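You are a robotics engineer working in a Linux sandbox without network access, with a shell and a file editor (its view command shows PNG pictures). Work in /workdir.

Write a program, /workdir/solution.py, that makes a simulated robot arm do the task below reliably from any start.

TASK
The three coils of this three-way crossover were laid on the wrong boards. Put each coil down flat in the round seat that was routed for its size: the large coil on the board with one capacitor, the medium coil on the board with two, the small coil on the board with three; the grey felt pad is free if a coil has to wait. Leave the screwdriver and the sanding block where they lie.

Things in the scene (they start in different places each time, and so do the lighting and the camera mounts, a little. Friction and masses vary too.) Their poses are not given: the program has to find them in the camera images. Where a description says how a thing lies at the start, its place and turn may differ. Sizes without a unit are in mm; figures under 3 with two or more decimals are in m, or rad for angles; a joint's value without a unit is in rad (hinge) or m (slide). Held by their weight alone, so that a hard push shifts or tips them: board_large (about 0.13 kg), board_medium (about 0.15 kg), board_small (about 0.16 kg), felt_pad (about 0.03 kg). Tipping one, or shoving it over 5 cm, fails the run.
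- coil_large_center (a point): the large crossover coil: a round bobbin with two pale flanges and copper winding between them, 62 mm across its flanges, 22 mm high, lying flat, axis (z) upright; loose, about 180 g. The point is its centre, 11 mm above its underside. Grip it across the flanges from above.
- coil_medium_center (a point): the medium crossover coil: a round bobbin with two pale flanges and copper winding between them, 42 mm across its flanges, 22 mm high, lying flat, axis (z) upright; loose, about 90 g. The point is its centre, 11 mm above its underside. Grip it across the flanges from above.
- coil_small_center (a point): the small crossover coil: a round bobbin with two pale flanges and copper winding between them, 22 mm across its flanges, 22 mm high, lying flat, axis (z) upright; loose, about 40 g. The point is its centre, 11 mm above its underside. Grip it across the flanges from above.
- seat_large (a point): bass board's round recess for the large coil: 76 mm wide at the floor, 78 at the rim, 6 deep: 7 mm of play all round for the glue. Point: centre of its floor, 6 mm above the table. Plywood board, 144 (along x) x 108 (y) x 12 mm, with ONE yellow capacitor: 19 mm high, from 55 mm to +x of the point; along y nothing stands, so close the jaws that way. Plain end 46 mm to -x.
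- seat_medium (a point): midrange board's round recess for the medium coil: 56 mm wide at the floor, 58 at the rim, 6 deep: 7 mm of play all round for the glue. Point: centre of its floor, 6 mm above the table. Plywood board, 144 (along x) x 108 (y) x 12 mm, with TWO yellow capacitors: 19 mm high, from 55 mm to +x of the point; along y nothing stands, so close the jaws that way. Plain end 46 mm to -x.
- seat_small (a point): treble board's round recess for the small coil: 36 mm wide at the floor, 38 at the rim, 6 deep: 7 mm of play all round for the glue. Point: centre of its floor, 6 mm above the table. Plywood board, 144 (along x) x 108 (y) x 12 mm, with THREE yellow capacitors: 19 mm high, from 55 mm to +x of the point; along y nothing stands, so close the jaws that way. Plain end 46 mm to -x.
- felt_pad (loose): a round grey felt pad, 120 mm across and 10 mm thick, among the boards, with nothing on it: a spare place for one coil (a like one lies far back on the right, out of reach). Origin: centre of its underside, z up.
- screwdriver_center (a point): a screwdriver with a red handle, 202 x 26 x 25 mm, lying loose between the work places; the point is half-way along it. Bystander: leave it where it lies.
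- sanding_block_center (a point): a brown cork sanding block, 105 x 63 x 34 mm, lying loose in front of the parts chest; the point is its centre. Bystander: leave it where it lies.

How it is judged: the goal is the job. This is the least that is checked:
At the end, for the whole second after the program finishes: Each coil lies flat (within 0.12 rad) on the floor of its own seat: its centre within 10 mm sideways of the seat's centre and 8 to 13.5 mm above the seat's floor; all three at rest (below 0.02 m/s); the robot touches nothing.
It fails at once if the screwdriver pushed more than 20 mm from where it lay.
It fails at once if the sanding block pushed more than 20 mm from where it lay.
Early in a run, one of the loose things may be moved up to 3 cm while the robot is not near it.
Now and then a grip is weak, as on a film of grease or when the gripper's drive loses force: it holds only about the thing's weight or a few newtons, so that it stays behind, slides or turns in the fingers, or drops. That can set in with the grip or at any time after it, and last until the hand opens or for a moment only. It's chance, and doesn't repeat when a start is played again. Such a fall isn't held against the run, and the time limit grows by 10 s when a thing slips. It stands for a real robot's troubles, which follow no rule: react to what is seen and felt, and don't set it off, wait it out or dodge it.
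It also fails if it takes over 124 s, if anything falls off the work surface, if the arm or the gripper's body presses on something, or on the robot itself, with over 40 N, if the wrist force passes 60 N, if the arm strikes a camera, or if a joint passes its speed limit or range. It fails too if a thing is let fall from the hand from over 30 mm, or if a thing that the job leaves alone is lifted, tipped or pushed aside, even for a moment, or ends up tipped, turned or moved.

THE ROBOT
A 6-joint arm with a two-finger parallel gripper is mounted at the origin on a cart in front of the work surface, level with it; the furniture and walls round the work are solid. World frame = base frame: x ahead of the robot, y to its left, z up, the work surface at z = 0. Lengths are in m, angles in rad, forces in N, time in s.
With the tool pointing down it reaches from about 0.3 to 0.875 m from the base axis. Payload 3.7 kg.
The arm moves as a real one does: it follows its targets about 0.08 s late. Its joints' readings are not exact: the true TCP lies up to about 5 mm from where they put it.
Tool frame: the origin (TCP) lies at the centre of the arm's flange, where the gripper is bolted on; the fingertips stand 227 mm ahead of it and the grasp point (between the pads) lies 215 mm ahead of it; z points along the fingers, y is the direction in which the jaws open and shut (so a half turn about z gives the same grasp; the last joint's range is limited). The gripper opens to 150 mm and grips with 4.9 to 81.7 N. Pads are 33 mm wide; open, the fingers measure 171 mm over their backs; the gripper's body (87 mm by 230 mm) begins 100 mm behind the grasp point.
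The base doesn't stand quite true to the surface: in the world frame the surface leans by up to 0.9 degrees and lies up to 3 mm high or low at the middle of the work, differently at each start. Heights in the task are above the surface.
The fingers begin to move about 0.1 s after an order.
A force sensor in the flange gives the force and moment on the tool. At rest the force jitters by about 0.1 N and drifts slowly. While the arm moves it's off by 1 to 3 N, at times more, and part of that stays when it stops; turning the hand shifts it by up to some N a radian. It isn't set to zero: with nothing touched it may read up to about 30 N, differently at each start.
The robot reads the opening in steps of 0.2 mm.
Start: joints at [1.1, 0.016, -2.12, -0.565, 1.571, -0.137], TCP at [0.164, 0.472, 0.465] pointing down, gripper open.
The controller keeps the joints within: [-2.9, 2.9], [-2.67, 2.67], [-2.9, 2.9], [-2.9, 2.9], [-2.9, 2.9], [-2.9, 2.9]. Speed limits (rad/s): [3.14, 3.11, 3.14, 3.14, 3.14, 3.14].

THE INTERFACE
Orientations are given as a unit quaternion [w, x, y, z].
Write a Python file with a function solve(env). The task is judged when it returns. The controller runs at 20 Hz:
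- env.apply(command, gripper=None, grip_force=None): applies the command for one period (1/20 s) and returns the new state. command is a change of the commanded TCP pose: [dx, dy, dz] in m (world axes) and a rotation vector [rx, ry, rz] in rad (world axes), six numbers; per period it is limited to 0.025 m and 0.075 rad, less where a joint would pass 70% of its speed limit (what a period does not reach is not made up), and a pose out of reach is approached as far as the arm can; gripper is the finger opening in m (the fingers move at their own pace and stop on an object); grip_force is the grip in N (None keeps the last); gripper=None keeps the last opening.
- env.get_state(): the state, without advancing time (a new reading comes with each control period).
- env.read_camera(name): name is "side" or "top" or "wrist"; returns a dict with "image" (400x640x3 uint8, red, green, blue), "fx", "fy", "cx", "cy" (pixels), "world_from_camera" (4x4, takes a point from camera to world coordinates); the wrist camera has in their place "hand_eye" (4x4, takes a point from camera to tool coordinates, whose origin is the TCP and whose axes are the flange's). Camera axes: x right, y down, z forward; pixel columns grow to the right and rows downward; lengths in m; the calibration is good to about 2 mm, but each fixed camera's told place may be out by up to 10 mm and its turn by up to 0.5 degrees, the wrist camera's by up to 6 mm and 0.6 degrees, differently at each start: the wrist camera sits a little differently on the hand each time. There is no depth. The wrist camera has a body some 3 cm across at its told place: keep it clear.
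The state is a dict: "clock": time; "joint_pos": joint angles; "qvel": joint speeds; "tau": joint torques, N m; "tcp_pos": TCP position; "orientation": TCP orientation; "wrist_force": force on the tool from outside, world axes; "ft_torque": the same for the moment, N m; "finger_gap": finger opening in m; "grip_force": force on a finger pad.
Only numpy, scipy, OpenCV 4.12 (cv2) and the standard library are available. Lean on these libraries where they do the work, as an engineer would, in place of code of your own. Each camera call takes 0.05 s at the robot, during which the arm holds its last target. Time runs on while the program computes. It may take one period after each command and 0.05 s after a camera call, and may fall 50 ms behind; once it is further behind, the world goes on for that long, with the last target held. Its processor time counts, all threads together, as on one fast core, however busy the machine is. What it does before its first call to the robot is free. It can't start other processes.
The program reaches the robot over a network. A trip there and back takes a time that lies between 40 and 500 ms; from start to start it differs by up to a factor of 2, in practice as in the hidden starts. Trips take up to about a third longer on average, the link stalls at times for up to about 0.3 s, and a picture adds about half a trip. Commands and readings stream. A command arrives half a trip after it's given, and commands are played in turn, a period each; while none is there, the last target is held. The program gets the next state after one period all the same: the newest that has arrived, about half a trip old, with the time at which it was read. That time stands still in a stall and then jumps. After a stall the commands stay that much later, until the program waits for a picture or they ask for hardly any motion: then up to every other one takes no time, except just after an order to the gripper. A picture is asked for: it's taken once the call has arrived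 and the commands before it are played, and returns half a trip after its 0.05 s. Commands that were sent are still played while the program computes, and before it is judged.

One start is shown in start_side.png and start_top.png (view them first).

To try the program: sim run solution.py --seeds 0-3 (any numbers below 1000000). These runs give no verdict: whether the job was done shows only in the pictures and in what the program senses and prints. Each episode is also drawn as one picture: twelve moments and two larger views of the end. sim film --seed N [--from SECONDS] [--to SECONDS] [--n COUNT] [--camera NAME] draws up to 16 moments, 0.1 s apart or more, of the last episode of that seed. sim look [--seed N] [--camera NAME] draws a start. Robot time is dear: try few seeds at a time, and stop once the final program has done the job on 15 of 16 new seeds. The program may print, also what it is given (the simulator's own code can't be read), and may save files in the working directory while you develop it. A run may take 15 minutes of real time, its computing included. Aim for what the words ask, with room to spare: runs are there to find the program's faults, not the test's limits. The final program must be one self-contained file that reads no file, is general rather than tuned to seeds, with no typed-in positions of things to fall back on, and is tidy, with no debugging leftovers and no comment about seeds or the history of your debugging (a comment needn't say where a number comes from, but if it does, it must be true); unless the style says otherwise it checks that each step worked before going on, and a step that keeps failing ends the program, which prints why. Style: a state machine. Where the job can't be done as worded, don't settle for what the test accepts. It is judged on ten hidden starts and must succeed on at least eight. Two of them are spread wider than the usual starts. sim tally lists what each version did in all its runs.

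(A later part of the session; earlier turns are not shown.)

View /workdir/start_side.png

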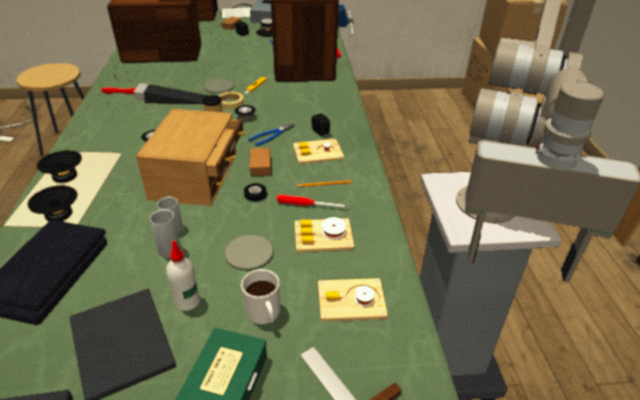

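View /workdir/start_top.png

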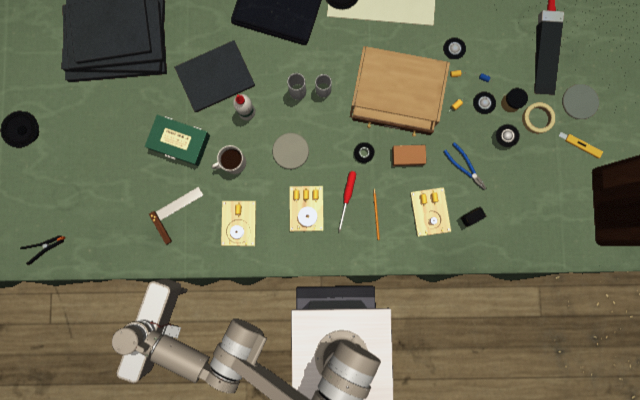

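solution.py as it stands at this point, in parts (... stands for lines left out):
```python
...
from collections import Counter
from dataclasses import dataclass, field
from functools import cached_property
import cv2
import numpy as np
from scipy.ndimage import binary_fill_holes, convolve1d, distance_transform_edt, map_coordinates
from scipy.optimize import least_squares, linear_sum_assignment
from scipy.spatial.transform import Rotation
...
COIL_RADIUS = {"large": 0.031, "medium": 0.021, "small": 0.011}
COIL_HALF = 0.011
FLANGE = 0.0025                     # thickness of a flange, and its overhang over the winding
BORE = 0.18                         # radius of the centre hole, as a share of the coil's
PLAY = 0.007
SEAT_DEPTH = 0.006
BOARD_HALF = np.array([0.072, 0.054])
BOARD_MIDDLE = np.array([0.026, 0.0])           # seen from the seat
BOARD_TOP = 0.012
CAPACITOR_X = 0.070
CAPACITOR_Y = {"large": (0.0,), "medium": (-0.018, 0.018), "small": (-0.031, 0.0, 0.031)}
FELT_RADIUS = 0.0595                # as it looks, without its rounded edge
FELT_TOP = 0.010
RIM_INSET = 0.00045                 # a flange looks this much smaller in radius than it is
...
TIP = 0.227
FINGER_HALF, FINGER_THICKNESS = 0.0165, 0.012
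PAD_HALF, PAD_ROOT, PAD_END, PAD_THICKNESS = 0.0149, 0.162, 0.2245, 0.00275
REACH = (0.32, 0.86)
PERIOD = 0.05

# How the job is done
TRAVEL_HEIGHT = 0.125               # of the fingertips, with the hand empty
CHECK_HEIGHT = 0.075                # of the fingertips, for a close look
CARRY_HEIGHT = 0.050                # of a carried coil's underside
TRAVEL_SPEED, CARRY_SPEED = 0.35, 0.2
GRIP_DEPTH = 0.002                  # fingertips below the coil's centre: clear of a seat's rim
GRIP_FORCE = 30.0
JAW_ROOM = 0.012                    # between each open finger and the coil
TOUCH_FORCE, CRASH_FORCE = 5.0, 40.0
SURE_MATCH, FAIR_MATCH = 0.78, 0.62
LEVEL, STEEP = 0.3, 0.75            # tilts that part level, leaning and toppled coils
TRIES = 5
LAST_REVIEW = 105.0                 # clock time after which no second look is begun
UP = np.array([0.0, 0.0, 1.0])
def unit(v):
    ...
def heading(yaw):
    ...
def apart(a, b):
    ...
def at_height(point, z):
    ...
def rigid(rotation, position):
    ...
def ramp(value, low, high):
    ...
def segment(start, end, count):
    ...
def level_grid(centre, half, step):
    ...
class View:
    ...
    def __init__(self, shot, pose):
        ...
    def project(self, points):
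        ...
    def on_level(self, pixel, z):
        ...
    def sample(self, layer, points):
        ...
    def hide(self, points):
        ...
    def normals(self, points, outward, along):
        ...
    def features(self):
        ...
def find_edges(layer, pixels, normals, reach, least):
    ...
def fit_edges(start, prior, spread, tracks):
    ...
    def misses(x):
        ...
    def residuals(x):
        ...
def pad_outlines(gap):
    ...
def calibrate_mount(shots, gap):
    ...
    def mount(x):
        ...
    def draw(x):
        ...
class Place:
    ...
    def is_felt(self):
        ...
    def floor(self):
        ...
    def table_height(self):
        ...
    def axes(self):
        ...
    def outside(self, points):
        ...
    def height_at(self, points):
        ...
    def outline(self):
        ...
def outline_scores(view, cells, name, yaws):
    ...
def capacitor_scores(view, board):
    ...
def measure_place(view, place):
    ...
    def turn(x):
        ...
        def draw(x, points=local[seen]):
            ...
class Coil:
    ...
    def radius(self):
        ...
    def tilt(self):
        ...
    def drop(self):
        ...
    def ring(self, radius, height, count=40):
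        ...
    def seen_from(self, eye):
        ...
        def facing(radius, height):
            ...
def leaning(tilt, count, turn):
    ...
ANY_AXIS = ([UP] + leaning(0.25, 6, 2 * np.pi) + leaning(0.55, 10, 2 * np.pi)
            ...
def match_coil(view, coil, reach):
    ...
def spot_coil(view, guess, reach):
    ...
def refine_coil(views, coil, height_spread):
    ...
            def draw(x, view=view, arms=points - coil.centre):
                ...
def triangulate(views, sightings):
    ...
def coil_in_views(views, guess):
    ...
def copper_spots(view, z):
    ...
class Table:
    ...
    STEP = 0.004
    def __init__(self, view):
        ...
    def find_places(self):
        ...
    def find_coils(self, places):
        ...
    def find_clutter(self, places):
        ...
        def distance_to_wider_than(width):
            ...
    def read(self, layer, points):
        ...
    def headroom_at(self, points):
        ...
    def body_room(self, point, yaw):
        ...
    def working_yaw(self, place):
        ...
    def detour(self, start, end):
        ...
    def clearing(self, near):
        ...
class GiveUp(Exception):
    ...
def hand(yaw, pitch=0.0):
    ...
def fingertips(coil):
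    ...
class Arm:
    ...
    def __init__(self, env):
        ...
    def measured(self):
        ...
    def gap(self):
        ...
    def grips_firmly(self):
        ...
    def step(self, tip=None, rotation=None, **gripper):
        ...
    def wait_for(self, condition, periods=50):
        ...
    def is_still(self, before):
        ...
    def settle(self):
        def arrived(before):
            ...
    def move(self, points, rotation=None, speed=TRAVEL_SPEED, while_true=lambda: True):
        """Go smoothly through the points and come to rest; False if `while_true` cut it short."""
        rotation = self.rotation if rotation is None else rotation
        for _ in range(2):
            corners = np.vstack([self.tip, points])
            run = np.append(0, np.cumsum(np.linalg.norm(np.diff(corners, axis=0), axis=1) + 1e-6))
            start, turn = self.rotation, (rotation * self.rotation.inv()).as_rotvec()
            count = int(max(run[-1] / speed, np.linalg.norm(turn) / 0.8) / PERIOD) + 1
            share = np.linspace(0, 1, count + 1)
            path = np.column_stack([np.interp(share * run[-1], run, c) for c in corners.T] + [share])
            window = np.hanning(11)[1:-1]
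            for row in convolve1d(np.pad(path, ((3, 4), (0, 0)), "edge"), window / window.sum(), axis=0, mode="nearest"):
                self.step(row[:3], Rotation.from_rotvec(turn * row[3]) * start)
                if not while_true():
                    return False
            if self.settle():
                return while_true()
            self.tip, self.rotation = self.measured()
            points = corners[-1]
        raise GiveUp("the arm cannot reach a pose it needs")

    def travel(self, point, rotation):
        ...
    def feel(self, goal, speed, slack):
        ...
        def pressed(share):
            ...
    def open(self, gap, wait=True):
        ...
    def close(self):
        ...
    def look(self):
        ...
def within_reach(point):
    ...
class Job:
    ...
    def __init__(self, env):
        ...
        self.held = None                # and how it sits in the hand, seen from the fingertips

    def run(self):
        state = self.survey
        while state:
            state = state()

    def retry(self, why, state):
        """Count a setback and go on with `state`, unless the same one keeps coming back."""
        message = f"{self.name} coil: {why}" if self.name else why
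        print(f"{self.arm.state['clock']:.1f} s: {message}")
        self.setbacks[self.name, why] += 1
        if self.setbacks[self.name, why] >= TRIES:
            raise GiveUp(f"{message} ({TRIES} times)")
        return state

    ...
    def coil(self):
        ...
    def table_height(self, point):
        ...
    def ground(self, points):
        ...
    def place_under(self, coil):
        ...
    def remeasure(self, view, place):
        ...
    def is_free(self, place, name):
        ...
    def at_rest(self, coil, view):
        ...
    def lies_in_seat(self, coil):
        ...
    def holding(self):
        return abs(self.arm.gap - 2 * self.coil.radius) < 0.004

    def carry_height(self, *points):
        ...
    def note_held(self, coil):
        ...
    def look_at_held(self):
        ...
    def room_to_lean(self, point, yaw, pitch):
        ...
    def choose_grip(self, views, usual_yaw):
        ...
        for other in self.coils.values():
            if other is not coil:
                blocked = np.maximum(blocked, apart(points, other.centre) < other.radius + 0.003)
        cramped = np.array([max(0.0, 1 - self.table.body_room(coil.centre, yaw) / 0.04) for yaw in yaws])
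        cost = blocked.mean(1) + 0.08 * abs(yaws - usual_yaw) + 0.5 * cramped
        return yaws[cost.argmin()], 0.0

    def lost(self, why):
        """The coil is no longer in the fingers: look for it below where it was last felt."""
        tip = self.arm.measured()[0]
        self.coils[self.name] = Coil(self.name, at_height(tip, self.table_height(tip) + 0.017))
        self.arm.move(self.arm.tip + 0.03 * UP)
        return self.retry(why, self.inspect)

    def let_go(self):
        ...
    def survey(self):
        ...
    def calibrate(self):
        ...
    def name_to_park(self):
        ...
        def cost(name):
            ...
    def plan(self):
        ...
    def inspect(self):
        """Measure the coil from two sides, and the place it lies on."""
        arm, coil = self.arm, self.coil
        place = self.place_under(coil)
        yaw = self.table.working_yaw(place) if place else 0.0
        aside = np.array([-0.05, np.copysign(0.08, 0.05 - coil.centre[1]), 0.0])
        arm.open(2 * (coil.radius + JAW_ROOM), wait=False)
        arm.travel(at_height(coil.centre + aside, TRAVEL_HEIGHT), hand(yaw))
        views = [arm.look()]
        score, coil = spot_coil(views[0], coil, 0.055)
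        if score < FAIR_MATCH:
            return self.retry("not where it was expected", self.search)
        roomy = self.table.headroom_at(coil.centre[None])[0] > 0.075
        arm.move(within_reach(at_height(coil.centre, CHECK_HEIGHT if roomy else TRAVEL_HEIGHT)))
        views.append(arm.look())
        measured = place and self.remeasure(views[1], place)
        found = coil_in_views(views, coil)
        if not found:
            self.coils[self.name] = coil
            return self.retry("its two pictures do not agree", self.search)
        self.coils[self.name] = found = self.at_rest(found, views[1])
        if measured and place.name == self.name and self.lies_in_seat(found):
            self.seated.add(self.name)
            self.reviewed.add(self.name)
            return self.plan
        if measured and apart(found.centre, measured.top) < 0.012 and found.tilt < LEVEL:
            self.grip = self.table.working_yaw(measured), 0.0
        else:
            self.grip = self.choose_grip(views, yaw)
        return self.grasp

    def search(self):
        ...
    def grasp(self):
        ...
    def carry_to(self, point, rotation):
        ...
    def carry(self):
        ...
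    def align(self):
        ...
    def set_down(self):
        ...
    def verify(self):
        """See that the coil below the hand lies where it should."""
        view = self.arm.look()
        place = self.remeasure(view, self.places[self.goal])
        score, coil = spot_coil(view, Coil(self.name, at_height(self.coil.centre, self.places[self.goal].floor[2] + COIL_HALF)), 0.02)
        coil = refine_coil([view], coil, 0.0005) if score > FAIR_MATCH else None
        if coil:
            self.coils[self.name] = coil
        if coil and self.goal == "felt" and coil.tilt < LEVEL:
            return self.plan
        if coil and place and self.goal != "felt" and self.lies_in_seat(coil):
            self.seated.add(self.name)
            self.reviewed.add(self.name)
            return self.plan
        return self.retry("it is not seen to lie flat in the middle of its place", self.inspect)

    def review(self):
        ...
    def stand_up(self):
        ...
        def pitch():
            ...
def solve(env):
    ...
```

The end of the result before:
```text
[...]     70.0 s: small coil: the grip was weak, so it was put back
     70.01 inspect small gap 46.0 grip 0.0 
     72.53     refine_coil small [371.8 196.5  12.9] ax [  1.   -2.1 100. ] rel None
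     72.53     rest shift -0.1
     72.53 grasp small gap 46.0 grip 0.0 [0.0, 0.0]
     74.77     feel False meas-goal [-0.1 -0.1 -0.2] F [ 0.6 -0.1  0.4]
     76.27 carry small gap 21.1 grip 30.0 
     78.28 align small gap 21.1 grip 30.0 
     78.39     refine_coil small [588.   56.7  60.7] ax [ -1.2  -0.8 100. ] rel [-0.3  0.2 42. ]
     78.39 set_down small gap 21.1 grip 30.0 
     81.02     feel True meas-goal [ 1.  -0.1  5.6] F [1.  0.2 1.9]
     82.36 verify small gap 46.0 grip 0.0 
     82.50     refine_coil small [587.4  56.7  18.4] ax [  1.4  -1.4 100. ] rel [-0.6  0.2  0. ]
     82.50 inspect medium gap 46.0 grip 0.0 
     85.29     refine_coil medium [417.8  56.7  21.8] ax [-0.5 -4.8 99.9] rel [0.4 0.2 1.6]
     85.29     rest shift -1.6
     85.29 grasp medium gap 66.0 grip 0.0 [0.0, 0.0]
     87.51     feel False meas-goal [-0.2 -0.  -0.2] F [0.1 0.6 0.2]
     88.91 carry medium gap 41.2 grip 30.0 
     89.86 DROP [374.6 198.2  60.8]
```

```bash
cd /workdir; python3 - <<'E'
s=open('solution.py').read()
def R(a,b):
    global s
    assert s.count(a)>=1,a
    s=s.replace(a,b)
R("""        return abs(self.arm.gap - 2 * self.coil.radius) < 0.004
""","""        \"\"\"Whether the jaws stand as wide as the coil's flanges or its winding.\"\"\"
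        return -2 * FLANGE - 0.002 < self.arm.gap - 2 * self.coil.radius < 0.004
""")
R("""            count = int(max(run[-1] / speed, np.linalg.norm(turn) / 0.8) / PERIOD) + 1
            share = np.linspace(0, 1, count + 1)
""","""            angle = np.linalg.norm(turn)
            duration = max(run[-1] / speed, angle / TURN_SPEED, (run[-1] + TIP * angle) / FLANGE_SPEED)
            share = np.linspace(0, 1, int(duration / PERIOD) + 2)
""")
R("TRAVEL_SPEED, CARRY_SPEED = 0.35, 0.2\n","TRAVEL_SPEED, CARRY_SPEED = 0.35, 0.2\nTURN_SPEED, FLANGE_SPEED = 1.1, 0.45        # within what one period's command may ask\n")
R("""            self.seated.add(self.name)
            self.reviewed.add(self.name)
            return self.plan
""","""            return self.accept()
""")
R("""    def lost(self, why):""","""    def accept(self):
        \"\"\"Book the coil as lying in its seat.\"\"\"
        offset = apart(self.coil.centre, self.places[self.name].top)
        self.say(f"seen in its seat, {1000 * offset:.1f} mm off centre")
        self.seated.add(self.name)
        self.reviewed.add(self.name)
        return self.plan

    def lost(self, why):""")
R("""        message = f"{self.name} coil: {why}" if self.name else why
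        print(f"{self.arm.state['clock']:.1f} s: {message}")
""","""        self.say(why)
""")
R("""raise GiveUp(f"{message} ({TRIES} times)")""","""raise GiveUp(f"{why} ({TRIES} times)")""")
R("""    def retry(self, why""","""    def say(self, news):
        subject = f"{self.name} coil: " if self.name else ""
        print(f"{self.arm.state['clock']:.1f} s: {subject}{news}")

    def retry(self, why""")
open('solution.py','w').write(s)
E
cat solution.py; awk 'length>120{print FILENAME": "FNR": "length}' solution.py
```

```bash
cd /workdir; sed -n '400,720p' solution.py
```

```text
"""Put the three crossover coils into their own seats.

The overhead camera gives a rough map.  The wrist camera, calibrated on the finger pads,
measures each coil and seat just before it is used, and the force sensor ends each descent.
`Job` is the state machine.  Units: m, rad, N, s.
"""
from collections import Counter
from dataclasses import dataclass, field
from functools import cached_property

import cv2
import numpy as np
from scipy.ndimage import binary_fill_holes, convolve1d, distance_transform_edt, map_coordinates
from scipy.optimize import least_squares, linear_sum_assignment
from scipy.spatial.transform import Rotation

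# The things
COIL_RADIUS = {"large": 0.031, "medium": 0.021, "small": 0.011}
COIL_HALF = 0.011
FLANGE = 0.0025                     # thickness of a flange, and its overhang over the winding
BORE = 0.18                         # radius of the centre hole, as a share of the coil's
PLAY = 0.007
SEAT_DEPTH = 0.006
BOARD_HALF = np.array([0.072, 0.054])
BOARD_MIDDLE = np.array([0.026, 0.0])           # seen from the seat
BOARD_TOP = 0.012
CAPACITOR_X = 0.070
CAPACITOR_Y = {"large": (0.0,), "medium": (-0.018, 0.018), "small": (-0.031, 0.0, 0.031)}
FELT_RADIUS = 0.0595                # as it looks, without its rounded edge
FELT_TOP = 0.010
RIM_INSET = 0.00045                 # a flange looks this much smaller in radius than it is

# The robot; the rubber pad's measures are those of its black outline in wrist pictures
TIP = 0.227
FINGER_HALF, FINGER_THICKNESS = 0.0165, 0.012
PAD_HALF, PAD_ROOT, PAD_END, PAD_THICKNESS = 0.0149, 0.162, 0.2245, 0.00275
REACH = (0.32, 0.86)
PERIOD = 0.05

# How the job is done
TRAVEL_HEIGHT = 0.125               # of the fingertips, with the hand empty
CHECK_HEIGHT = 0.075                # of the fingertips, for a close look
CARRY_HEIGHT = 0.050                # of a carried coil's underside
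TRAVEL_SPEED, CARRY_SPEED = 0.35, 0.2
TURN_SPEED, FLANGE_SPEED = 1.1, 0.45        # within what one period's command may ask
GRIP_DEPTH = 0.002                  # fingertips below the coil's centre: clear of a seat's rim
GRIP_FORCE = 30.0
JAW_ROOM = 0.012                    # between each open finger and the coil
TOUCH_FORCE, CRASH_FORCE = 5.0, 40.0
SURE_MATCH, FAIR_MATCH = 0.78, 0.62
LEVEL, STEEP = 0.3, 0.75            # tilts that part level, leaning and toppled coils
TRIES = 5
LAST_REVIEW = 105.0                 # clock time after which no second look is begun

UP = np.array([0.0, 0.0, 1.0])


def unit(v):
    return v / (np.linalg.norm(v, axis=-1, keepdims=True) + 1e-12)


def heading(yaw):
    return np.array([np.cos(yaw), np.sin(yaw), 0.0])


def apart(a, b):
    """Horizontal distance."""
    return np.linalg.norm(a[..., :2] - b[..., :2], axis=-1)


def at_height(point, z):
    return np.array([point[0], point[1], z])


def rigid(rotation, position):
    matrix = np.eye(4)
    matrix[:3, :3], matrix[:3, 3] = rotation.as_matrix(), position
    return matrix


def ramp(value, low, high):
    return np.clip((value - low) / (high - low), 0, 1).astype(np.float32)


def segment(start, end, count):
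    return np.linspace(start, end, count + 2)[1:-1]


def level_grid(centre, half, step):
    """Level square grid of points about a centre; rows run along x, columns along y."""
    k = np.arange(-round(half / step), round(half / step) + 1) * step
    x, y = np.meshgrid(k, k, indexing="ij")
    return centre + np.stack([x, y, 0 * x], -1)


# ---------------------------------------------------------------- pictures

class View:
    """A picture, the pose it was taken from, and maps of what its pixels look like.

    Colours are log ratios of the channels less those of the green cloth, which makes them
    nearly independent of shadows and of the colour of the light.
    """

    def __init__(self, shot, pose):
        self.shot, self.pose, self.eye = shot, pose, pose[:3, 3]
        self.focal = np.array([shot["fx"], shot["fy"]])
        self.middle = np.array([shot["cx"], shot["cy"]])
        self.rgb = shot["image"].astype(np.float32)
        self.visible = np.ones(self.rgb.shape[:2], np.float32)
        r, g, b = cv2.split(np.log(self.rgb + 4))
        self.whiteness = b - 0.7 * r
        red, blue = r - g, b - g
        cloth = (red < min(-0.03, np.percentile(red[::4, ::4], 5))) | (red < -0.03) & (blue < -0.08)
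        red, blue, light = (m - np.median(m[cloth][::7]) for m in (red, blue, g))
        self.wood = np.clip(red, -0.02, 0.25) + 0.3 * np.clip(light + red, 0, 0.7)
        self.grey = np.clip(red + blue, 0, 0.4)
        self.odd = ramp(np.maximum(abs(red) + 0.02, abs(blue)), 0.08, 0.16)
        self.yellow = ramp(-blue, 0.35, 0.55)
        self.pale = ramp(blue, 0.04, 0.11) * ramp(-red, -0.36, -0.28) * ramp(light, -1.1, -0.7)
        self.copper = ramp(red, 0.45, 0.65) * ramp(-red, -1.7, -1.4) * ramp(-blue, -0.05, 0.15)

    def project(self, points):
        local = (points - self.eye) @ self.pose[:3, :3]
        return local[..., :2] / local[..., 2:] * self.focal + self.middle

    def on_level(self, pixel, z):
        ray = self.pose[:3, :3] @ np.append((pixel - self.middle) / self.focal, 1.0)
        return self.eye + ray * (z - self.eye[2]) / ray[2]

    def sample(self, layer, points):
        """A map's values at a two-dimensional array of world points."""
        return cv2.remap(layer, self.project(points).astype(np.float32), None, cv2.INTER_LINEAR)

    def hide(self, points):
        """Mark the convex hull of some world points as blocking the view."""
        hull = cv2.convexHull(np.round(self.project(points)).astype(np.int32))
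        cv2.fillConvexPoly(self.visible, hull, 0.0)

    def normals(self, points, outward, along):
        """Unit picture normals of an outline, turned to the side that `outward` points to."""
        pixels = self.project(points)
        normal = unit(self.project(points + 1e-4 * along) - pixels)[:, ::-1] * [1, -1]
        side = np.sum(normal * (self.project(points + 1e-4 * outward) - pixels), 1)
        return normal * np.where(side < 0, -1, 1)[:, None]

    @cached_property
    def features(self):
        """Edge direction (as a doubled angle), paleness and copper: what a coil is matched on."""
        gx, gy = (cv2.Sobel(self.rgb, -1, *d, scale=1 / 8) for d in ((1, 0), (0, 1)))
        xx, yy, xy = (cv2.transform(m, np.ones((1, 3))) for m in (gx * gx, gy * gy, gx * gy))
        power = xx + yy + 30
        return cv2.merge([(xx - yy) / power, 2 * xy / power, self.pale, self.copper])


def find_edges(layer, pixels, normals, reach, least):
    """Look along each normal for the steepest fall of a map: the edge pixels, and which are clear."""
    steps = np.arange(-reach - 0.75, reach + 0.76, 0.25)
    rays = (pixels[:, None] + normals[:, None] * steps[:, None]).astype(np.float32)
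    profile = cv2.remap(layer, rays, None, cv2.INTER_CUBIC, borderMode=cv2.BORDER_REPLICATE)
    fall = profile[:, :-6] - profile[:, 6:]
    peak = fall.argmax(1)
    clear = (fall.max(1) > least) & (peak > 0) & (peak < fall.shape[1] - 1)
    return pixels + normals * steps[3:-3][peak][:, None], clear


def fit_edges(start, prior, spread, tracks):
    """Robustly move a model's parameters so that its outlines fall on the edges found.

    A track is (parameters -> pixels, normals, edge pixels, clear).  Returns the parameters
    and the share of outline points that ended within a pixel of an edge.
    """
    def misses(x):
        return np.concatenate([np.sum((draw(x) - edges) * normals, 1)[clear]
                               for draw, normals, edges, clear in tracks])

    def residuals(x):
        return np.concatenate([misses(x) / 0.4, (x - prior) / spread])

    x = least_squares(residuals, start, loss="soft_l1", x_scale=spread, ftol=1e-4, max_nfev=12).x
    return x, np.sum(abs(misses(x)) < 1) / max(1, sum(len(track[3]) for track in tracks))


# ---------------------------------------------------------------- the wrist camera's mount

def pad_outlines(gap):
    """Points round both rubber pads in tool axes, with outward and along-the-edge directions."""
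    rows = []
    for side in (-1, 1):
        face, back = side * gap / 2, side * (gap / 2 + PAD_THICKNESS)
        for start, end, outward, count in (
                ((PAD_HALF, face, PAD_END), (-PAD_HALF, face, PAD_END), (0, 0, 1), 12),
                ((-PAD_HALF, face, PAD_END), (-PAD_HALF, face, 0.18), (-1, 0, 0), 12),
                ((PAD_HALF, back, PAD_END), (PAD_HALF, back, 0.17), (1, 0, 0), 12),
                ((PAD_HALF, back, PAD_ROOT), (-0.004, back, PAD_ROOT), (0, 0, -1), 5)):
            along = unit(np.subtract(end, start))
            rows += [(point, outward, along) for point in segment(start, end, count)]
    return np.array(rows).transpose(1, 0, 2)


def calibrate_mount(shots, gap):
    """The hand-eye transform that puts the black pads where they are seen, or None.

    The pictures are averaged, which keeps the pads and washes out what lies behind them.
    """
    told = shots[0]["hand_eye"]
    view = View(shots[0], told)
    dark = -np.log(np.mean([shot["image"][..., 1] for shot in shots], 0).astype(np.float32) + 10)
    points, outward, along = pad_outlines(gap)
    normals = view.normals(points, outward, along)

    def mount(x):
        return told @ rigid(Rotation.from_rotvec(x[3:]), x[:3])

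    def draw(x):
        return view.project((points - mount(x)[:3, 3]) @ mount(x)[:3, :3] @ told[:3, :3].T + view.eye)

    k = np.arange(-0.012, 0.0121, 0.0015)
    shifts = np.stack(np.meshgrid(k, k, k), -1).reshape(-1, 3)
    pixels = view.project(points - (shifts @ told[:3, :3].T)[:, None])
    inner, outer = (cv2.remap(dark, (pixels + d * normals).astype(np.float32), None, cv2.INTER_LINEAR)
                    for d in (-2, 2))
    x = np.append(shifts[np.clip(inner - outer, -0.6, 0.6).sum(1).argmax()], np.zeros(3))
    for reach in (3, 2, 1.5):
        track = (draw, normals, *find_edges(dark, draw(x), normals, reach, 0.12))
        x, share = fit_edges(x, np.zeros(6), np.repeat([0.006, 0.004], 3), [track])
    return mount(x) if share > 0.72 else None


# ---------------------------------------------------------------- boards and felt pad

@dataclass
class Place:
    """A board (`top` is over its seat's centre) or the felt pad (`top` is its middle)."""
    name: str
    top: np.ndarray
    yaw: float = 0.0

    @property
    def is_felt(self):
        return self.name == "felt"

    @property
    def floor(self):
        """Where the middle of a coil's underside belongs."""
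        return self.top - UP * (0.0 if self.is_felt else SEAT_DEPTH)

    @property
    def table_height(self):
        return self.top[2] - (FELT_TOP if self.is_felt else BOARD_TOP)

    @property
    def axes(self):
        return Rotation.from_euler("z", self.yaw).as_matrix()

    def outside(self, points):
        """Horizontal distance of points from the outline, negative within it."""
        if self.is_felt:
            return apart(points, self.top) - FELT_RADIUS
        local = ((points - self.top) @ self.axes)[..., :2]
        return np.max(abs(local - BOARD_MIDDLE) - BOARD_HALF, -1)

    def height_at(self, points):
        """Height of the surface under points; minus infinity beside the place."""
        in_seat = not self.is_felt and apart(points, self.top) < COIL_RADIUS[self.name] + PLAY
        return np.where(self.outside(points) < 0, self.top[2] - SEAT_DEPTH * in_seat, -np.inf)

    def outline(self):
        """Points round the top face and their outward directions, in the place's own axes."""
        if self.is_felt:
            outward = np.array([heading(a) for a in np.arange(90) * np.pi / 45])
            return FELT_RADIUS * outward, outward
        corners = [np.append(BOARD_MIDDLE + BOARD_HALF * s, 0) for s in ((1, -1), (1, 1), (-1, 1), (-1, -1))]
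        points = np.vstack([segment(corners[i], corners[(i + 1) % 4], 24) for i in range(4)])
        return points, np.repeat([heading(i * np.pi / 2) for i in range(4)], 24, 0)


def outline_scores(view, cells, name, yaws):
    """For each yaw and cell of a level grid: the share of a place's outline that is seen about it."""
    step = cells[1, 0, 0] - cells[0, 0, 0]
    layer = view.sample(view.grey if name == "felt" else view.wood, cells)
    slope = [cv2.Sobel(layer, -1, *d, scale=1 / 4) for d in ((0, 1), (1, 0))]
    weight = cv2.erode(view.sample(view.visible, cells), None) / (cv2.magnitude(*slope) + 0.05)
    half = round(0.12 / step)
    scores = []
    for yaw in yaws:
        place = Place(name, np.zeros(3), yaw)
        points, outward = (v @ place.axes.T for v in place.outline())
        score = 0
        for axis in (0, 1):
            kernel = np.zeros((2 * half + 1, 2 * half + 1), np.float32)
            np.add.at(kernel, tuple(half + np.round(points[:, :2].T / step).astype(int)), -outward[:, axis] / len(points))
            score = score + cv2.filter2D(slope[axis] * weight, -1, kernel, borderType=cv2.BORDER_CONSTANT)
        scores.append(score)
    return np.array(scores)


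def capacitor_scores(view, board):
    """How well the yellow on a board agrees with each board's row of capacitors (at most 1)."""
    across = np.linspace(-0.045, 0.045, 46)
    local = np.array([[(CAPACITOR_X + dx, y, 0.012) for y in across] for dx in (-0.006, 0.0, 0.006)])
    seen = view.sample(view.yellow, board.top + local @ board.axes.T).mean(0) + 1e-6
    return {name: unit(seen) @ unit(1.0 * (abs(across[:, None] - ys).min(1) < 0.009))
            for name, ys in CAPACITOR_Y.items()}


def measure_place(view, place):
    """Find a board or the felt pad near where it is thought to be; None if it is not there."""
    cells = level_grid(place.top, 0.19, 0.003)
    yaws = place.yaw + 0.06 * (np.zeros(1) if place.is_felt else np.arange(-6, 7))
    scores = outline_scores(view, cells, place.name, yaws)
    scores[:, apart(cells, place.top) > 0.06] = -1
    k, i, j = np.unravel_index(scores.argmax(), scores.shape)
    prior = x = np.append(cells[i, j], [0.0, 0.0, yaws[k]])
    local, outward = place.outline()

    def turn(x):
        return Rotation.from_euler("xyz", x[3:]).as_matrix().T

    spread = np.array([0.01, 0.01, 0.01, 0.004, 0.004, 0.1])
    passes = [(view.grey, reach, 0.05) for reach in (5, 2.5, 1.5)] if place.is_felt else [
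        (view.wood, 5, 0.05), (view.wood, 2.5, 0.05), (view.rgb[..., 0].copy(), 1.5, 6)]
    for layer, reach, least in passes:
        seen = view.sample(view.visible, (x[:3] + local @ turn(x))[None])[0] > 0.99
        if seen.sum() < 30:
            return None

        def draw(x, points=local[seen]):
            return view.project(x[:3] + points @ turn(x))

        out = outward[seen] @ turn(x)
        normals = view.normals(x[:3] + local[seen] @ turn(x), out, np.cross(UP, out))
        x, share = fit_edges(x, prior, spread, [(draw, normals, *find_edges(layer, draw(x), normals, reach, least))])
    found = Place(place.name, x[:3], 0.0 if place.is_felt else x[5])
    if share < 0.6 or abs(found.table_height) > 0.02:
< truncated lines 336-876 >
            return 0.0
        body = [point + length * way + side * heading(yaw + np.pi / 2)
                for length in (0.12, TIP) for side in (-0.1, 0.0, 0.1)]
        return min(self.table.headroom_at(np.array(body)).min(), 0.1)

    def choose_grip(self, views, usual_yaw):
        """Yaw and pitch of the hand: square to a leaning coil, otherwise with the fingers over bare ground."""
        coil = self.coil
        if coil.tilt > LEVEL:
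            yaw = np.arctan(coil.axis[1] / (coil.axis[0] + 1e-9))
            pitch = np.copysign(min(coil.tilt, 0.4), coil.axis @ heading(yaw))
            pitches = [pitch, -pitch] if coil.tilt > 1.4 else [pitch]
            room = [self.room_to_lean(coil.centre, yaw, pitch) for pitch in pitches]
            return yaw, pitches[np.argmax(room)] if max(room) > 0.03 else 0.0
        yaws = usual_yaw + np.linspace(-1.5, 1.5, 21)
        points = np.array([coil.centre - COIL_HALF * UP + hand(yaw).apply(fingertips(coil)) for yaw in yaws])
        on_place = np.any([place.outside(points) < 0.003 for place in self.places.values()], 0)
        blocked = np.min([np.where(on_place, view.sample(np.maximum(view.yellow, view.copper), points),
                                   view.sample(view.odd, points)) + 1 - view.sample(view.visible, points)
                          for view in views], 0)
        blocked = np.maximum(blocked, 0.2 * (self.ground(points) > coil.centre[2] - 0.004))
        for other in self.coils.values():
            if other is not coil:
                blocked = np.maximum(blocked, apart(points, other.centre) < other.radius + 0.003)
        cramped = np.array([max(0.0, 1 - self.table.body_room(coil.centre, yaw) / 0.04) for yaw in yaws])
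        cost = blocked.mean(1) + 0.08 * abs(yaws - usual_yaw) + 0.5 * cramped
        return yaws[cost.argmin()], 0.0

    def accept(self):
        """Book the coil as lying in its seat."""
        offset = apart(self.coil.centre, self.places[self.name].top)
        self.say(f"seen in its seat, {1000 * offset:.1f} mm off centre")
        self.seated.add(self.name)
        self.reviewed.add(self.name)
        return self.plan

    def lost(self, why):
        """The coil is no longer in the fingers: look for it below where it was last felt."""
        tip = self.arm.measured()[0]
        self.coils[self.name] = Coil(self.name, at_height(tip, self.table_height(tip) + 0.017))
        self.arm.move(self.arm.tip + 0.03 * UP)
        return self.retry(why, self.inspect)

    def let_go(self):
        tip, rotation = self.arm.measured()
        self.coils[self.name] = Coil(self.name, tip + rotation.apply(self.held.centre))
        self.arm.open(2 * (self.coil.radius + JAW_ROOM))

    # -- states

    def survey(self):
        """Map the table from overhead."""
        shot = self.env.read_camera("top")
        self.table = Table(View(shot, shot["world_from_camera"]))
        self.places = self.table.find_places()
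        if not self.places:
            return self.retry("the overhead camera does not show three boards and the felt pad", self.survey)
        self.coils = self.table.find_coils(self.places)
        self.table.find_clutter(self.places)
        return self.calibrate

    def calibrate(self):
        """Find how the wrist camera sits on the hand, from two pictures of the open fingers."""
        shots = [self.env.read_camera("wrist")]
        spot = self.coils[self.name_to_park()].centre if not self.setbacks else self.table.clearing(self.arm.tip)
        self.arm.travel(at_height(spot, 0.16 + 0.03 * sum(self.setbacks.values())), hand(0.0))
        shots.append(self.env.read_camera("wrist"))
        self.arm.mount = calibrate_mount(shots, self.arm.gap)
        if self.arm.mount is None:
            return self.retry("the wrist camera does not make out the fingers", self.calibrate)
        return self.plan

    def name_to_park(self):
        """Of the coils still to move, the one to wait on the felt: not far to carry, and not apt to topple."""
        felt = self.places["felt"].top

        def cost(name):
            start, seat = self.coils[name].centre, self.places[name].top
            return apart(start, felt) + apart(felt, seat) - apart(start, seat) + (name == "small")
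        return min((name for name in self.coils if name not in self.seated), key=cost)

    def plan(self):
        """Next, a coil whose seat is free; if there is none, one goes to wait on the felt."""
        waiting = [name for name in self.coils if name not in self.seated]
        if not waiting:
            return self.review
        ready = [name for name in waiting if self.is_free(name, name)]
        if ready:
            self.name = self.goal = min(ready, key=lambda name: apart(self.coils[name].centre, self.arm.tip))
        else:
            self.name, self.goal = self.name_to_park(), "felt"
            if not self.is_free("felt", self.name):
                raise GiveUp("neither a seat nor the felt pad is free")
        return self.inspect

    def inspect(self):
        """Measure the coil from two sides, and the place it lies on."""
        arm, coil = self.arm, self.coil
        place = self.place_under(coil)
        yaw = self.table.working_yaw(place) if place else 0.0
        aside = np.array([-0.05, np.copysign(0.08, 0.05 - coil.centre[1]), 0.0])
        arm.open(2 * (coil.radius + JAW_ROOM), wait=False)
        arm.travel(at_height(coil.centre + aside, TRAVEL_HEIGHT), hand(yaw))
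        views = [arm.look()]
        score, coil = spot_coil(views[0], coil, 0.055)
        if score < FAIR_MATCH:
            return self.retry("not where it was expected", self.search)
        roomy = self.table.headroom_at(coil.centre[None])[0] > 0.075
        arm.move(within_reach(at_height(coil.centre, CHECK_HEIGHT if roomy else TRAVEL_HEIGHT)))
        views.append(arm.look())
        measured = place and self.remeasure(views[1], place)
        found = coil_in_views(views, coil)
        if not found:
            self.coils[self.name] = coil
            return self.retry("its two pictures do not agree", self.search)
        self.coils[self.name] = found = self.at_rest(found, views[1])
        if measured and place.name == self.name and self.lies_in_seat(found):
            return self.accept()
        if measured and apart(found.centre, measured.top) < 0.012 and found.tilt < LEVEL:
            self.grip = self.table.working_yaw(measured), 0.0
        else:
            self.grip = self.choose_grip(views, yaw)
        return self.grasp

    def search(self):
        """Look for the coil from higher up: first where it was last known, then along the table."""
        last = self.coil.centre
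        stands = [within_reach(0.5 * heading(bearing)) for bearing in (-0.6, 0.0, 0.6)]
        for stand in [last] + sorted(stands, key=lambda point: apart(point, last)):
            self.arm.travel(at_height(stand - [0.05, 0, 0], 0.2), hand(0.0))
            view = self.arm.look()
            spots = [spot for spot in copper_spots(view, self.table_height(stand) + 0.017)
                     if REACH[0] - 0.02 < np.hypot(*spot[:2]) < REACH[1]
                     and all(apart(spot, other.centre) > other.radius + 0.004
                             for other in self.coils.values() if other.name != self.name)]
            matches = [spot_coil(view, Coil(self.name, spot), self.coil.radius + 0.006)
                       for spot in sorted(spots, key=lambda spot: apart(spot, last))[:5]]
            score, coil = max(matches, key=lambda match: match[0], default=(0.0, None))
            if score > FAIR_MATCH + 0.06:
                self.coils[self.name] = coil
                return self.inspect
        raise GiveUp(f"the {self.name} coil is nowhere to be seen within reach")

    def grasp(self):
        """Lower the open fingers round the coil, close them and lift."""
        arm, coil = self.arm, self.coil
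        rotation = hand(*self.grip)
        ahead = rotation.apply(UP)
        goal = coil.centre + GRIP_DEPTH * ahead
        tips = goal + rotation.apply(fingertips(coil))
        goal = goal + UP * np.clip(np.max(self.ground(tips) + 0.0015 - tips[:, 2]), 0, 0.007)
        if (rotation * arm.rotation.inv()).magnitude() > 0.2:
            arm.move(goal - 0.06 * ahead, rotation)
        arm.move([goal - 0.04 * ahead, goal - 0.019 * ahead], rotation, CARRY_SPEED)
        if arm.feel(goal, 0.02, 0.003):
            arm.move(arm.tip - 0.001 * ahead)
            if (coil.centre - arm.tip) @ ahead > 0.007:
                arm.move(arm.tip - 0.04 * ahead)
                return self.retry("the fingers met something on the way down", self.inspect)
        tip = arm.measured()[0]
        self.note_held(coil)
        self.reviewed.clear()
        arm.close()
        if not self.holding():
            arm.open(2 * (coil.radius + JAW_ROOM))
            arm.move(arm.tip - 0.04 * ahead)
            return self.retry("the fingers did not close across its flanges", self.inspect)
        height = max(self.carry_height(tip, self.places[self.goal].top), tip[2] + 0.015)
        start = arm.tip
        if arm.move(at_height(start, height), speed=0.1, while_true=lambda: self.holding() and arm.grips_firmly):
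            return self.stand_up if coil.tilt > STEEP else self.carry
        arm.settle()
        if not self.holding():
            return self.lost("it slipped out on lifting")
        if arm.tip[2] > start[2] + 0.02:
            arm.move(start + 0.014 * UP, speed=0.1)
        arm.feel(start, 0.015, 0.0025)
        self.let_go()
        arm.move(arm.tip + 0.04 * UP)
        return self.retry("the grip was weak, so it was put back", self.inspect)

    def carry_to(self, point, rotation):
        end = at_height(point, self.arm.tip[2])
        return self.arm.move([self.table.detour(self.arm.tip, end), end], rotation, CARRY_SPEED, self.holding)

    def carry(self):
        """Take the coil over its destination, low and round anything bulky."""
        place = self.places[self.goal]
        if not self.carry_to(place.top, hand(self.table.working_yaw(place))):
            return self.lost("it slipped out on the way")
        return self.align

    def align(self):
        """Measure the held coil and its destination in one picture, and bring one over the other."""
        view, coil = self.look_at_held()
        if not self.holding():
            return self.lost("it slipped out on the way")
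        if coil.tilt > 1.5 * LEVEL:
            return self.retry("it turned in the fingers", self.stand_up)
        if self.remeasure(view, self.places[self.goal]):
            return self.set_down
        back = self.arm.tip + [-0.03, 0.0, 0.0]
        if not self.arm.move(within_reach(back), speed=CARRY_SPEED, while_true=self.holding):
            return self.lost("it slipped out on the way")
        return self.retry("its destination is not made out", self.align)

    def set_down(self):
        """Lower the coil until it is felt to stand, and let go."""
        arm, place = self.arm, self.places[self.goal]
        rotation = hand(self.table.working_yaw(place))
        goal = place.floor + UP * COIL_HALF - rotation.apply(self.held.centre)
        doubt = 0.006 if place.is_felt else 0.003
        if not arm.move([at_height(goal, arm.tip[2]), goal + (doubt + SEAT_DEPTH) * UP], rotation, 0.1, self.holding):
            return self.lost("it slipped out on the way down")
        lowest = min(goal[2], place.floor[2] + COIL_HALF - GRIP_DEPTH) - doubt - 0.002
        touched = arm.feel(at_height(goal, lowest), 0.008, 0.002)
        early = arm.measured()[0][2] - goal[2]
        why = "it came to rest too high"
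        if touched and early > doubt + 0.0015 and self.holding() and not self.setbacks[self.name, why]:
            self.held.centre[2] += early
            arm.move(at_height(arm.tip, self.carry_height(arm.tip)), speed=0.12)
            return self.retry(why, self.align)
        self.let_go()
        arm.move(at_height(arm.tip, CHECK_HEIGHT))
        return self.verify

    def verify(self):
        """See that the coil below the hand lies where it should."""
        view = self.arm.look()
        place = self.remeasure(view, self.places[self.goal])
        score, coil = spot_coil(view, Coil(self.name, at_height(self.coil.centre, self.places[self.goal].floor[2] + COIL_HALF)), 0.02)
        coil = refine_coil([view], coil, 0.0005) if score > FAIR_MATCH else None
        if coil:
            self.coils[self.name] = coil
        if coil and self.goal == "felt" and coil.tilt < LEVEL:
            return self.plan
        if coil and place and self.goal != "felt" and self.lies_in_seat(coil):
            return self.accept()
        return self.retry("it is not seen to lie flat in the middle of its place", self.inspect)

    def review(self):
        """Look once more at the coils seated earlier, as far as time allows."""
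        names = self.seated - self.reviewed
        if not names or self.arm.state["clock"] > LAST_REVIEW:
            return None
        self.name = self.goal = min(names, key=lambda name: apart(self.coils[name].centre, self.arm.tip))
        self.seated.remove(self.name)
        self.arm.open(2 * (self.coil.radius + JAW_ROOM), wait=False)
        self.arm.travel(at_height(self.coil.centre, CHECK_HEIGHT), hand(self.places[self.name].yaw))
        return self.verify

    def stand_up(self):
        """Set a toppled coil on its flange on a bare spot, by leaning the hand over.

        The hand leans across the arm's direction, which keeps the wrist clear of the base.
        """
        arm = self.arm

        def pitch():
            lean = np.arctan(self.held.axis[0] / (self.held.axis[2] + 1e-9))
            return np.clip(lean, -STEEP, STEEP)

        spot = self.table.clearing(arm.tip)
        yaw = max(np.arctan2(spot[1], spot[0]) + np.array([-1, 1]) * np.pi / 2,
                  key=lambda yaw: self.room_to_lean(spot, yaw, pitch()) - 0.01 * abs(yaw - self.grip[0]))
        if not self.carry_to(spot, hand(self.grip[0])) or not arm.move(arm.tip, hand(yaw), while_true=self.holding):
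            return self.lost("it slipped out on the way")
        self.look_at_held()
        rotation = hand(yaw, pitch())
        coil = Coil(self.name, rotation.apply(self.held.centre), rotation.apply(self.held.axis))
        goal = at_height(spot, self.table_height(spot) + coil.drop) - coil.centre
        if not arm.move([at_height(goal, arm.tip[2]), goal + 0.035 * UP], rotation, CARRY_SPEED, self.holding):
            return self.lost("it slipped out on the way down")
        arm.feel(goal - 0.01 * UP, 0.012, 0.0025)
        self.let_go()
        arm.move(arm.tip + 0.05 * UP)
        return self.retry("it had to be stood up", self.inspect)


def solve(env):
    try:
        Job(env).run()
        print("All three coils lie in their seats.")
    except GiveUp as reason:
        print(f"Stopped: {reason}.")
solution.py: 292: 122
solution.py: 676: 121
solution.py: 718: 126
solution.py: 1107: 134
```

```text
        for height in (FLANGE / 2 - COIL_HALF, COIL_HALF - FLANGE / 2):
            patch, out = facing(outer, height)
            pale.append((patch, 0.5 * np.maximum(out @ sight, 0)))
        winding = [facing(core, height) for height in np.linspace(-0.7, 0.7, 4) * inside]
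        copper = [(patch, 2 * np.maximum(out @ sight, 0)) for patch, out in winding]
        bore, out = coil.ring(0.5 * BORE * coil.radius, COIL_HALF, 12)
        copper.append((bore, 2.0 * (out @ sight < 0) * (sight @ coil.axis)))
        return [tuple(map(np.concatenate, zip(*parts))) for parts in (edges, pale, copper)]


def leaning(tilt, count, turn):
    return [np.cos(tilt) * UP + np.sin(tilt) * heading(a) for a in np.arange(count) * turn / count]


ANY_AXIS = ([UP] + leaning(0.25, 6, 2 * np.pi) + leaning(0.55, 10, 2 * np.pi)
            + leaning(1.05, 12, 2 * np.pi) + leaning(np.pi / 2, 10, np.pi))


def match_coil(view, coil, reach):
    """Slide a coil's expected look over the picture: the best score (at most 1) and the coil there."""
    (points, outward, along), (pale, pale_weight), (copper, copper_weight) = coil.seen_from(view.eye)
    anchor = view.project(coil.centre)
    scale = view.focal[0] / max(0.1, (coil.centre - view.eye) @ view.pose[:3, 2])
    half, slide = int(2.0 * scale * np.hypot(coil.radius, COIL_HALF)) + 2, int(scale * reach) + 1
    template = np.zeros((2 * half + 1, 2 * half + 1, 4), np.float32)
    corner = np.round(anchor) - half
    nx, ny = view.normals(points, outward, along).T
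    total = pale_weight.sum() + copper_weight.sum()
    for channel, where, weight in ((0, points, 0.6 * (nx * nx - ny * ny) / len(points)),
                                   (1, points, 0.6 * 2 * nx * ny / len(points)),
                                   (2, pale, 0.4 * pale_weight / total),
                                   (3, copper, 0.4 * copper_weight / total)):
        u, v = np.clip(np.round(view.project(where) - corner), 0, 2 * half).astype(int).T
        np.add.at(template, (v, u, channel), weight)
    size = 2 * (half + slide) + 1
    window = cv2.warpAffine(view.features, np.column_stack([np.eye(2), slide - corner]), (size, size))
    _, score, _, best = cv2.minMaxLoc(cv2.matchTemplate(window, template, cv2.TM_CCORR))
    return score, Coil(coil.name, view.on_level(anchor + best - slide, coil.centre[2]), coil.axis)


def spot_coil(view, guess, reach):
    """Best match near a guess: upright if that is convincing, otherwise lying any way."""
    best = match_coil(view, Coil(guess.name, guess.centre, guess.axis), reach)
    if best[0] < SURE_MATCH:
        best = max([best] + [match_coil(view, Coil(guess.name, guess.centre, axis), reach) for axis in ANY_AXIS],
                   key=lambda match: match[0])
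    return best


def refine_coil(views, coil, height_spread):
    """Fit a coil's place and tilt to its edges in the views; None if they do not support it."""
    spread = np.array([0.01, 0.01, height_spread, 0.15, 0.15, 0.15])
    start = coil.centre
    for reach in (2.5, 1.5, 1.5):
        tracks = []
        for view in views:
            points, outward, along = coil.seen_from(view.eye)[0]

            def draw(x, view=view, arms=points - coil.centre):
                return view.project(x[:3] + Rotation.from_rotvec(x[3:]).apply(arms))

            normals = view.normals(points, outward, along)
            tracks.append((draw, normals, *find_edges(view.whiteness, view.project(points), normals, reach, 0.03)))
        x, share = fit_edges(np.append(coil.centre, np.zeros(3)), np.append(start, np.zeros(3)), spread, tracks)
        axis = Rotation.from_rotvec(x[3:]).apply(coil.axis)
        coil = Coil(coil.name, x[:3], axis if axis[2] > 0 else -axis)
    return coil if share > 0.5 else None


def triangulate(views, sightings):
    """The point nearest to the lines from each view's eye through its sighting."""
    rays = [unit(point - view.eye) for view, point in zip(views, sightings)]
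    across = [np.eye(3) - np.outer(ray, ray) for ray in rays]
    return np.linalg.solve(sum(across), sum(a @ view.eye for a, view in zip(across, views)))


def coil_in_views(views, guess):
    """A coil's place and tilt from two views of it, or None."""
    score, first = spot_coil(views[0], guess, 0.02)
    other, second = spot_coil(views[1], first, 0.03)
    if min(score, other) < FAIR_MATCH:
        return None
    centre = triangulate(views, [first.centre, second.centre])
    if abs(centre[2] - guess.centre[2]) > 0.04:
        return None
    options = []
    for axis in (first.axis, second.axis):
        matches = [match_coil(view, Coil(guess.name, centre, axis), 0.006) for view in views]
        options.append((sum(score for score, _ in matches), triangulate(views, [c.centre for _, c in matches]), axis))
    _, centre, axis = max(options, key=lambda option: option[0])
    return refine_coil(views, Coil(guess.name, centre, axis), 0.01)


def copper_spots(view, z):
    """Places at height z where copper shows beside something pale, the largest first."""
    beside = cv2.dilate(view.pale, np.ones((7, 7))) * view.copper * view.visible
    _, _, stats, middles = cv2.connectedComponentsWithStats(cv2.dilate(np.uint8(beside > 0.5), np.ones((7, 7))))
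    return [view.on_level(middles[k], z) for k in 1 + np.argsort(-stats[1:, cv2.CC_STAT_AREA])]


# ---------------------------------------------------------------- the table as a whole

class Table:
    """The overhead picture as a level map: what lies where, and where the hand may pass."""
    STEP = 0.004

    def __init__(self, view):
        self.view = view
        cells = level_grid(UP * BOARD_TOP, REACH[1] + 0.1, self.STEP)
        self.cells = cells[len(cells) // 2 + round(0.15 / self.STEP):]
        self.radii = apart(self.cells, np.zeros(3))
        self.reachable = (REACH[0] - 0.04 < self.radii) & (self.radii < REACH[1])
        self.room = self.headroom = self.elbow_room = None

    def find_places(self):
        """The three boards, told apart by their capacitors, and the felt pad; None if one is missing."""
        view, cells = self.view, self.cells
        yaws = np.arange(-11, 12) * 0.07
        scores = outline_scores(view, cells, "board", yaws) * self.reachable
        boards, merit = [], []
        for _ in range(8):
            k, i, j = np.unravel_index(scores.argmax(), scores.shape)
            boards.append(Place("board", cells[i, j], yaws[k]))
            merit.append([scores[k, i, j] * fit for fit in capacitor_scores(view, boards[-1]).values()])
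            scores[:, boards[-1].outside(cells) < 0.03] = 0
        merit = np.transpose(merit)
        chosen = linear_sum_assignment(merit, maximize=True)
        places = {name: Place(name, boards[k].top, boards[k].yaw) for name, k in zip(CAPACITOR_Y, chosen[1])}

        felt = outline_scores(view, cells, "felt", [0.0])[0] * self.reachable
        felt *= cv2.blur(view.sample(view.pale, cells), (19, 19))
        places["felt"] = Place("felt", at_height(cells[np.unravel_index(felt.argmax(), felt.shape)], FELT_TOP))
        return places if merit[chosen].min() > 0.4 and felt.max() > 0.4 else None

    def find_coils(self, places):
        """Which coil lies on which board, and where."""
        matches = [[match_coil(self.view, Coil(name, places[board].top + UP * COIL_HALF), 0.04)
                    for board in CAPACITOR_Y] for name in COIL_RADIUS]
        order = linear_sum_assignment([[score for score, _ in row] for row in matches], maximize=True)[1]
        return {name: row[k][1] for name, row, k in zip(COIL_RADIUS, matches, order)}

    def find_clutter(self, places):
        """Distances to anything at all (room), and to things that may be tall, judging by their width.

        Bulky things may reach the fingers of a low hand (headroom), furniture its body (elbow room).
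        """
        taken = np.uint8(self.view.sample(self.view.odd, self.cells) > 0.5)
        self.room = distance_transform_edt(1 - taken, self.STEP)
        for place in places.values():
            taken[place.outside(self.cells) < 0.012] = 0
        taken[self.cells[..., 0] < REACH[0]] = 0
        taken = np.uint8(binary_fill_holes(taken))

        def distance_to_wider_than(width):
            disc = cv2.getStructuringElement(cv2.MORPH_ELLIPSE, (round(width / self.STEP),) * 2)
            return distance_transform_edt(1 - cv2.morphologyEx(taken, cv2.MORPH_OPEN, disc), self.STEP)

        self.headroom, self.elbow_room = distance_to_wider_than(0.036), distance_to_wider_than(0.14)

    def read(self, layer, points):
        index = (points[..., :2] - self.cells[0, 0, :2]) / self.STEP
        return map_coordinates(layer, np.moveaxis(index, -1, 0), order=1, mode="nearest")

    def headroom_at(self, points):
        return self.read(self.headroom, points)

    def body_room(self, point, yaw):
        """Distance from the gripper's body to furniture, with the upright hand over a point."""
        corners = np.array([(x, y, 0) for x in (-0.04, 0.04) for y in (-0.115, 0.0, 0.115)])
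        return self.read(self.elbow_room, point + hand(yaw).apply(corners)).min()

    def working_yaw(self, place):
        """The place's own yaw, or a little off it where that keeps the gripper's body from furniture."""
        return place.yaw + max((0.0, -0.15, 0.15, -0.3, 0.3), key=lambda turn:
                               min(self.body_room(place.top, place.yaw + turn), 0.05) - 0.03 * abs(turn))

    def detour(self, start, end):
        """A point to pass on a short, low way from start to end that stays clear of bulky things."""
        vias = level_grid((start + end) / 2, 0.2, 0.02).reshape(-1, 3)
        cost = 0.01 * apart(vias, (start + end) / 2)
        for stop in (start, end):
            path = np.linspace(vias, stop, 30)
            danger = np.maximum(0.085 - self.headroom_at(path), 0) + np.maximum(REACH[0] - apart(path, UP), 0)
            cost += apart(vias, stop) * (1 + 200 * danger.mean(0))
        return vias[cost.argmin()]

    def clearing(self, near):
        """A bare spot in easy reach, with room about it for the hand to lean over."""
        merit = (4 * np.minimum(self.room, 0.07) + np.minimum(self.headroom, 0.22)
                 - 0.1 * apart(self.cells, near) - (abs(self.radii - 0.52) > 0.1) - (self.cells[..., 0] < 0.35))
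        return self.cells[np.unravel_index(merit.argmax(), merit.shape)]


# ---------------------------------------------------------------- the arm

class GiveUp(Exception):
    """The job cannot go on; the message says why."""


def hand(yaw, pitch=0.0):
    """The hand pointing down, turned by yaw and leaning by pitch about the jaws' direction."""
    return Rotation.from_euler("xyz", [np.pi, pitch, yaw])


def fingertips(coil):
    """Points, in the hand's axes, of the area that the fingertips sweep in closing on a coil."""
    across = coil.radius + np.linspace(0.002, JAW_ROOM + FINGER_THICKNESS + 0.003, 8)
    return np.array([(x, side * y, 0.0) for side in (-1, 1) for y in across
                     for x in np.linspace(-1.1, 1.1, 9) * FINGER_HALF])


class Arm:
    """Moves the point between the fingertips; `tip` and `rotation` are the commanded pose."""

    def __init__(self, env):
        self.env = env
        self.state = env.get_state()
        self.tip, self.rotation = self.measured()
        self.resting_force = self.state["wrist_force"]
        self.mount = None

    def measured(self):
        rotation = Rotation.from_quat(self.state["orientation"], scalar_first=True)
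        return self.state["tcp_pos"] + rotation.apply(TIP * UP), rotation

    @property
    def gap(self):
        return self.state["finger_gap"]

    @property
    def grips_firmly(self):
        return self.state["grip_force"] > 0.5 * GRIP_FORCE

    def step(self, tip=None, rotation=None, **gripper):
        """One control period; returns whether it brought a new reading."""
        tip = self.tip if tip is None else tip
        rotation = self.rotation if rotation is None else rotation
        shift = tip - rotation.apply(TIP * UP) - self.tip + self.rotation.apply(TIP * UP)
        clock = self.state["clock"]
        self.state = self.env.apply(np.append(shift, (rotation * self.rotation.inv()).as_rotvec()), **gripper)
        self.tip, self.rotation = tip, rotation
        if np.linalg.norm(self.state["wrist_force"] - self.resting_force) > CRASH_FORCE:
            raise GiveUp("the hand ran into something")
        return self.state["clock"] > clock

    def wait_for(self, condition, periods=50):
        """Hold until condition(previous state) is true of a new reading; False if it never is."""
        for _ in range(periods):
            before = self.state
            if self.step() and condition(before):
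                return True
        return False

    def is_still(self, before):
        return (np.linalg.norm(self.state["tcp_pos"] - before["tcp_pos"]) < 0.00025
                and abs(self.state["qvel"]).max() < 0.03)

    def settle(self):
        def arrived(before):
            tip, rotation = self.measured()
            return (np.linalg.norm(tip - self.tip) < 0.0035 and self.is_still(before)
                    and (rotation * self.rotation.inv()).magnitude() < 0.012)
        return self.wait_for(arrived, 30)

    def move(self, points, rotation=None, speed=TRAVEL_SPEED, while_true=lambda: True):
        """Go smoothly through the points and come to rest; False if `while_true` cut it short."""
        rotation = self.rotation if rotation is None else rotation
        for _ in range(2):
            corners = np.vstack([self.tip, points])
            run = np.append(0, np.cumsum(np.linalg.norm(np.diff(corners, axis=0), axis=1) + 1e-6))
            start, turn = self.rotation, (rotation * self.rotation.inv()).as_rotvec()
            angle = np.linalg.norm(turn)
            duration = max(run[-1] / speed, angle / TURN_SPEED, (run[-1] + TIP * angle) / FLANGE_SPEED)
            share = np.linspace(0, 1, int(duration / PERIOD) + 2)
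            path = np.column_stack([np.interp(share * run[-1], run, c) for c in corners.T] + [share])
            window = np.hanning(11)[1:-1]
            for row in convolve1d(np.pad(path, ((3, 4), (0, 0)), "edge"), window / window.sum(), axis=0, mode="nearest"):
                self.step(row[:3], Rotation.from_rotvec(turn * row[3]) * start)
                if not while_true():
                    return False
            if self.settle():
                return while_true()
            self.tip, self.rotation = self.measured()
            points = corners[-1]
        raise GiveUp("the arm cannot reach a pose it needs")

    def travel(self, point, rotation):
        """Go to a point with the hand empty, high enough to pass over the clutter."""
        height = max(point[2], TRAVEL_HEIGHT)
        rise = at_height(self.tip, max(self.tip[2], height - 0.01))
        middle = at_height((self.tip + point) / 2, (rise[2] + height) / 2)
        self.move([rise, within_reach(middle), within_reach(at_height(point, height)), within_reach(point)], rotation)

    def feel(self, goal, speed, slack):
        """Creep to a goal, stopping at a touch and easing off it; returns whether it touched.

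        The command never runs more than `slack` ahead of the last reading, which bounds the force
        however late the readings are.
        """
        direction = unit(goal - self.tip - 1e-6 * UP)
        rest, sag = self.state["wrist_force"], self.tip - self.measured()[0]

        def pressed(share):
            return np.linalg.norm(self.state["wrist_force"] - rest) > share * TOUCH_FORCE

        for _ in range(600):
            lead = (self.tip - sag - self.measured()[0]) @ direction
            left = (goal - self.tip) @ direction
            if left < 1e-5:
                self.wait_for(lambda before: pressed(1.0) or self.is_still(before))
            if pressed(1.0):
                self.wait_for(lambda before: True)
                if pressed(0.7):
                    self.step(self.tip - direction * (max(0.0, (self.tip - self.measured()[0]) @ direction) + 0.0005))
                    self.wait_for(lambda before: not pressed(0.7), 8)
                    return True
            elif left < 1e-5:
                return False
            elif self.step(self.tip + direction * np.clip(min(left, slack - lead), 0, speed * PERIOD)) and lead > 0.9 * slack:
                sag = sag + 0.0001 * direction
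        raise GiveUp("the arm does not follow its commands")
```

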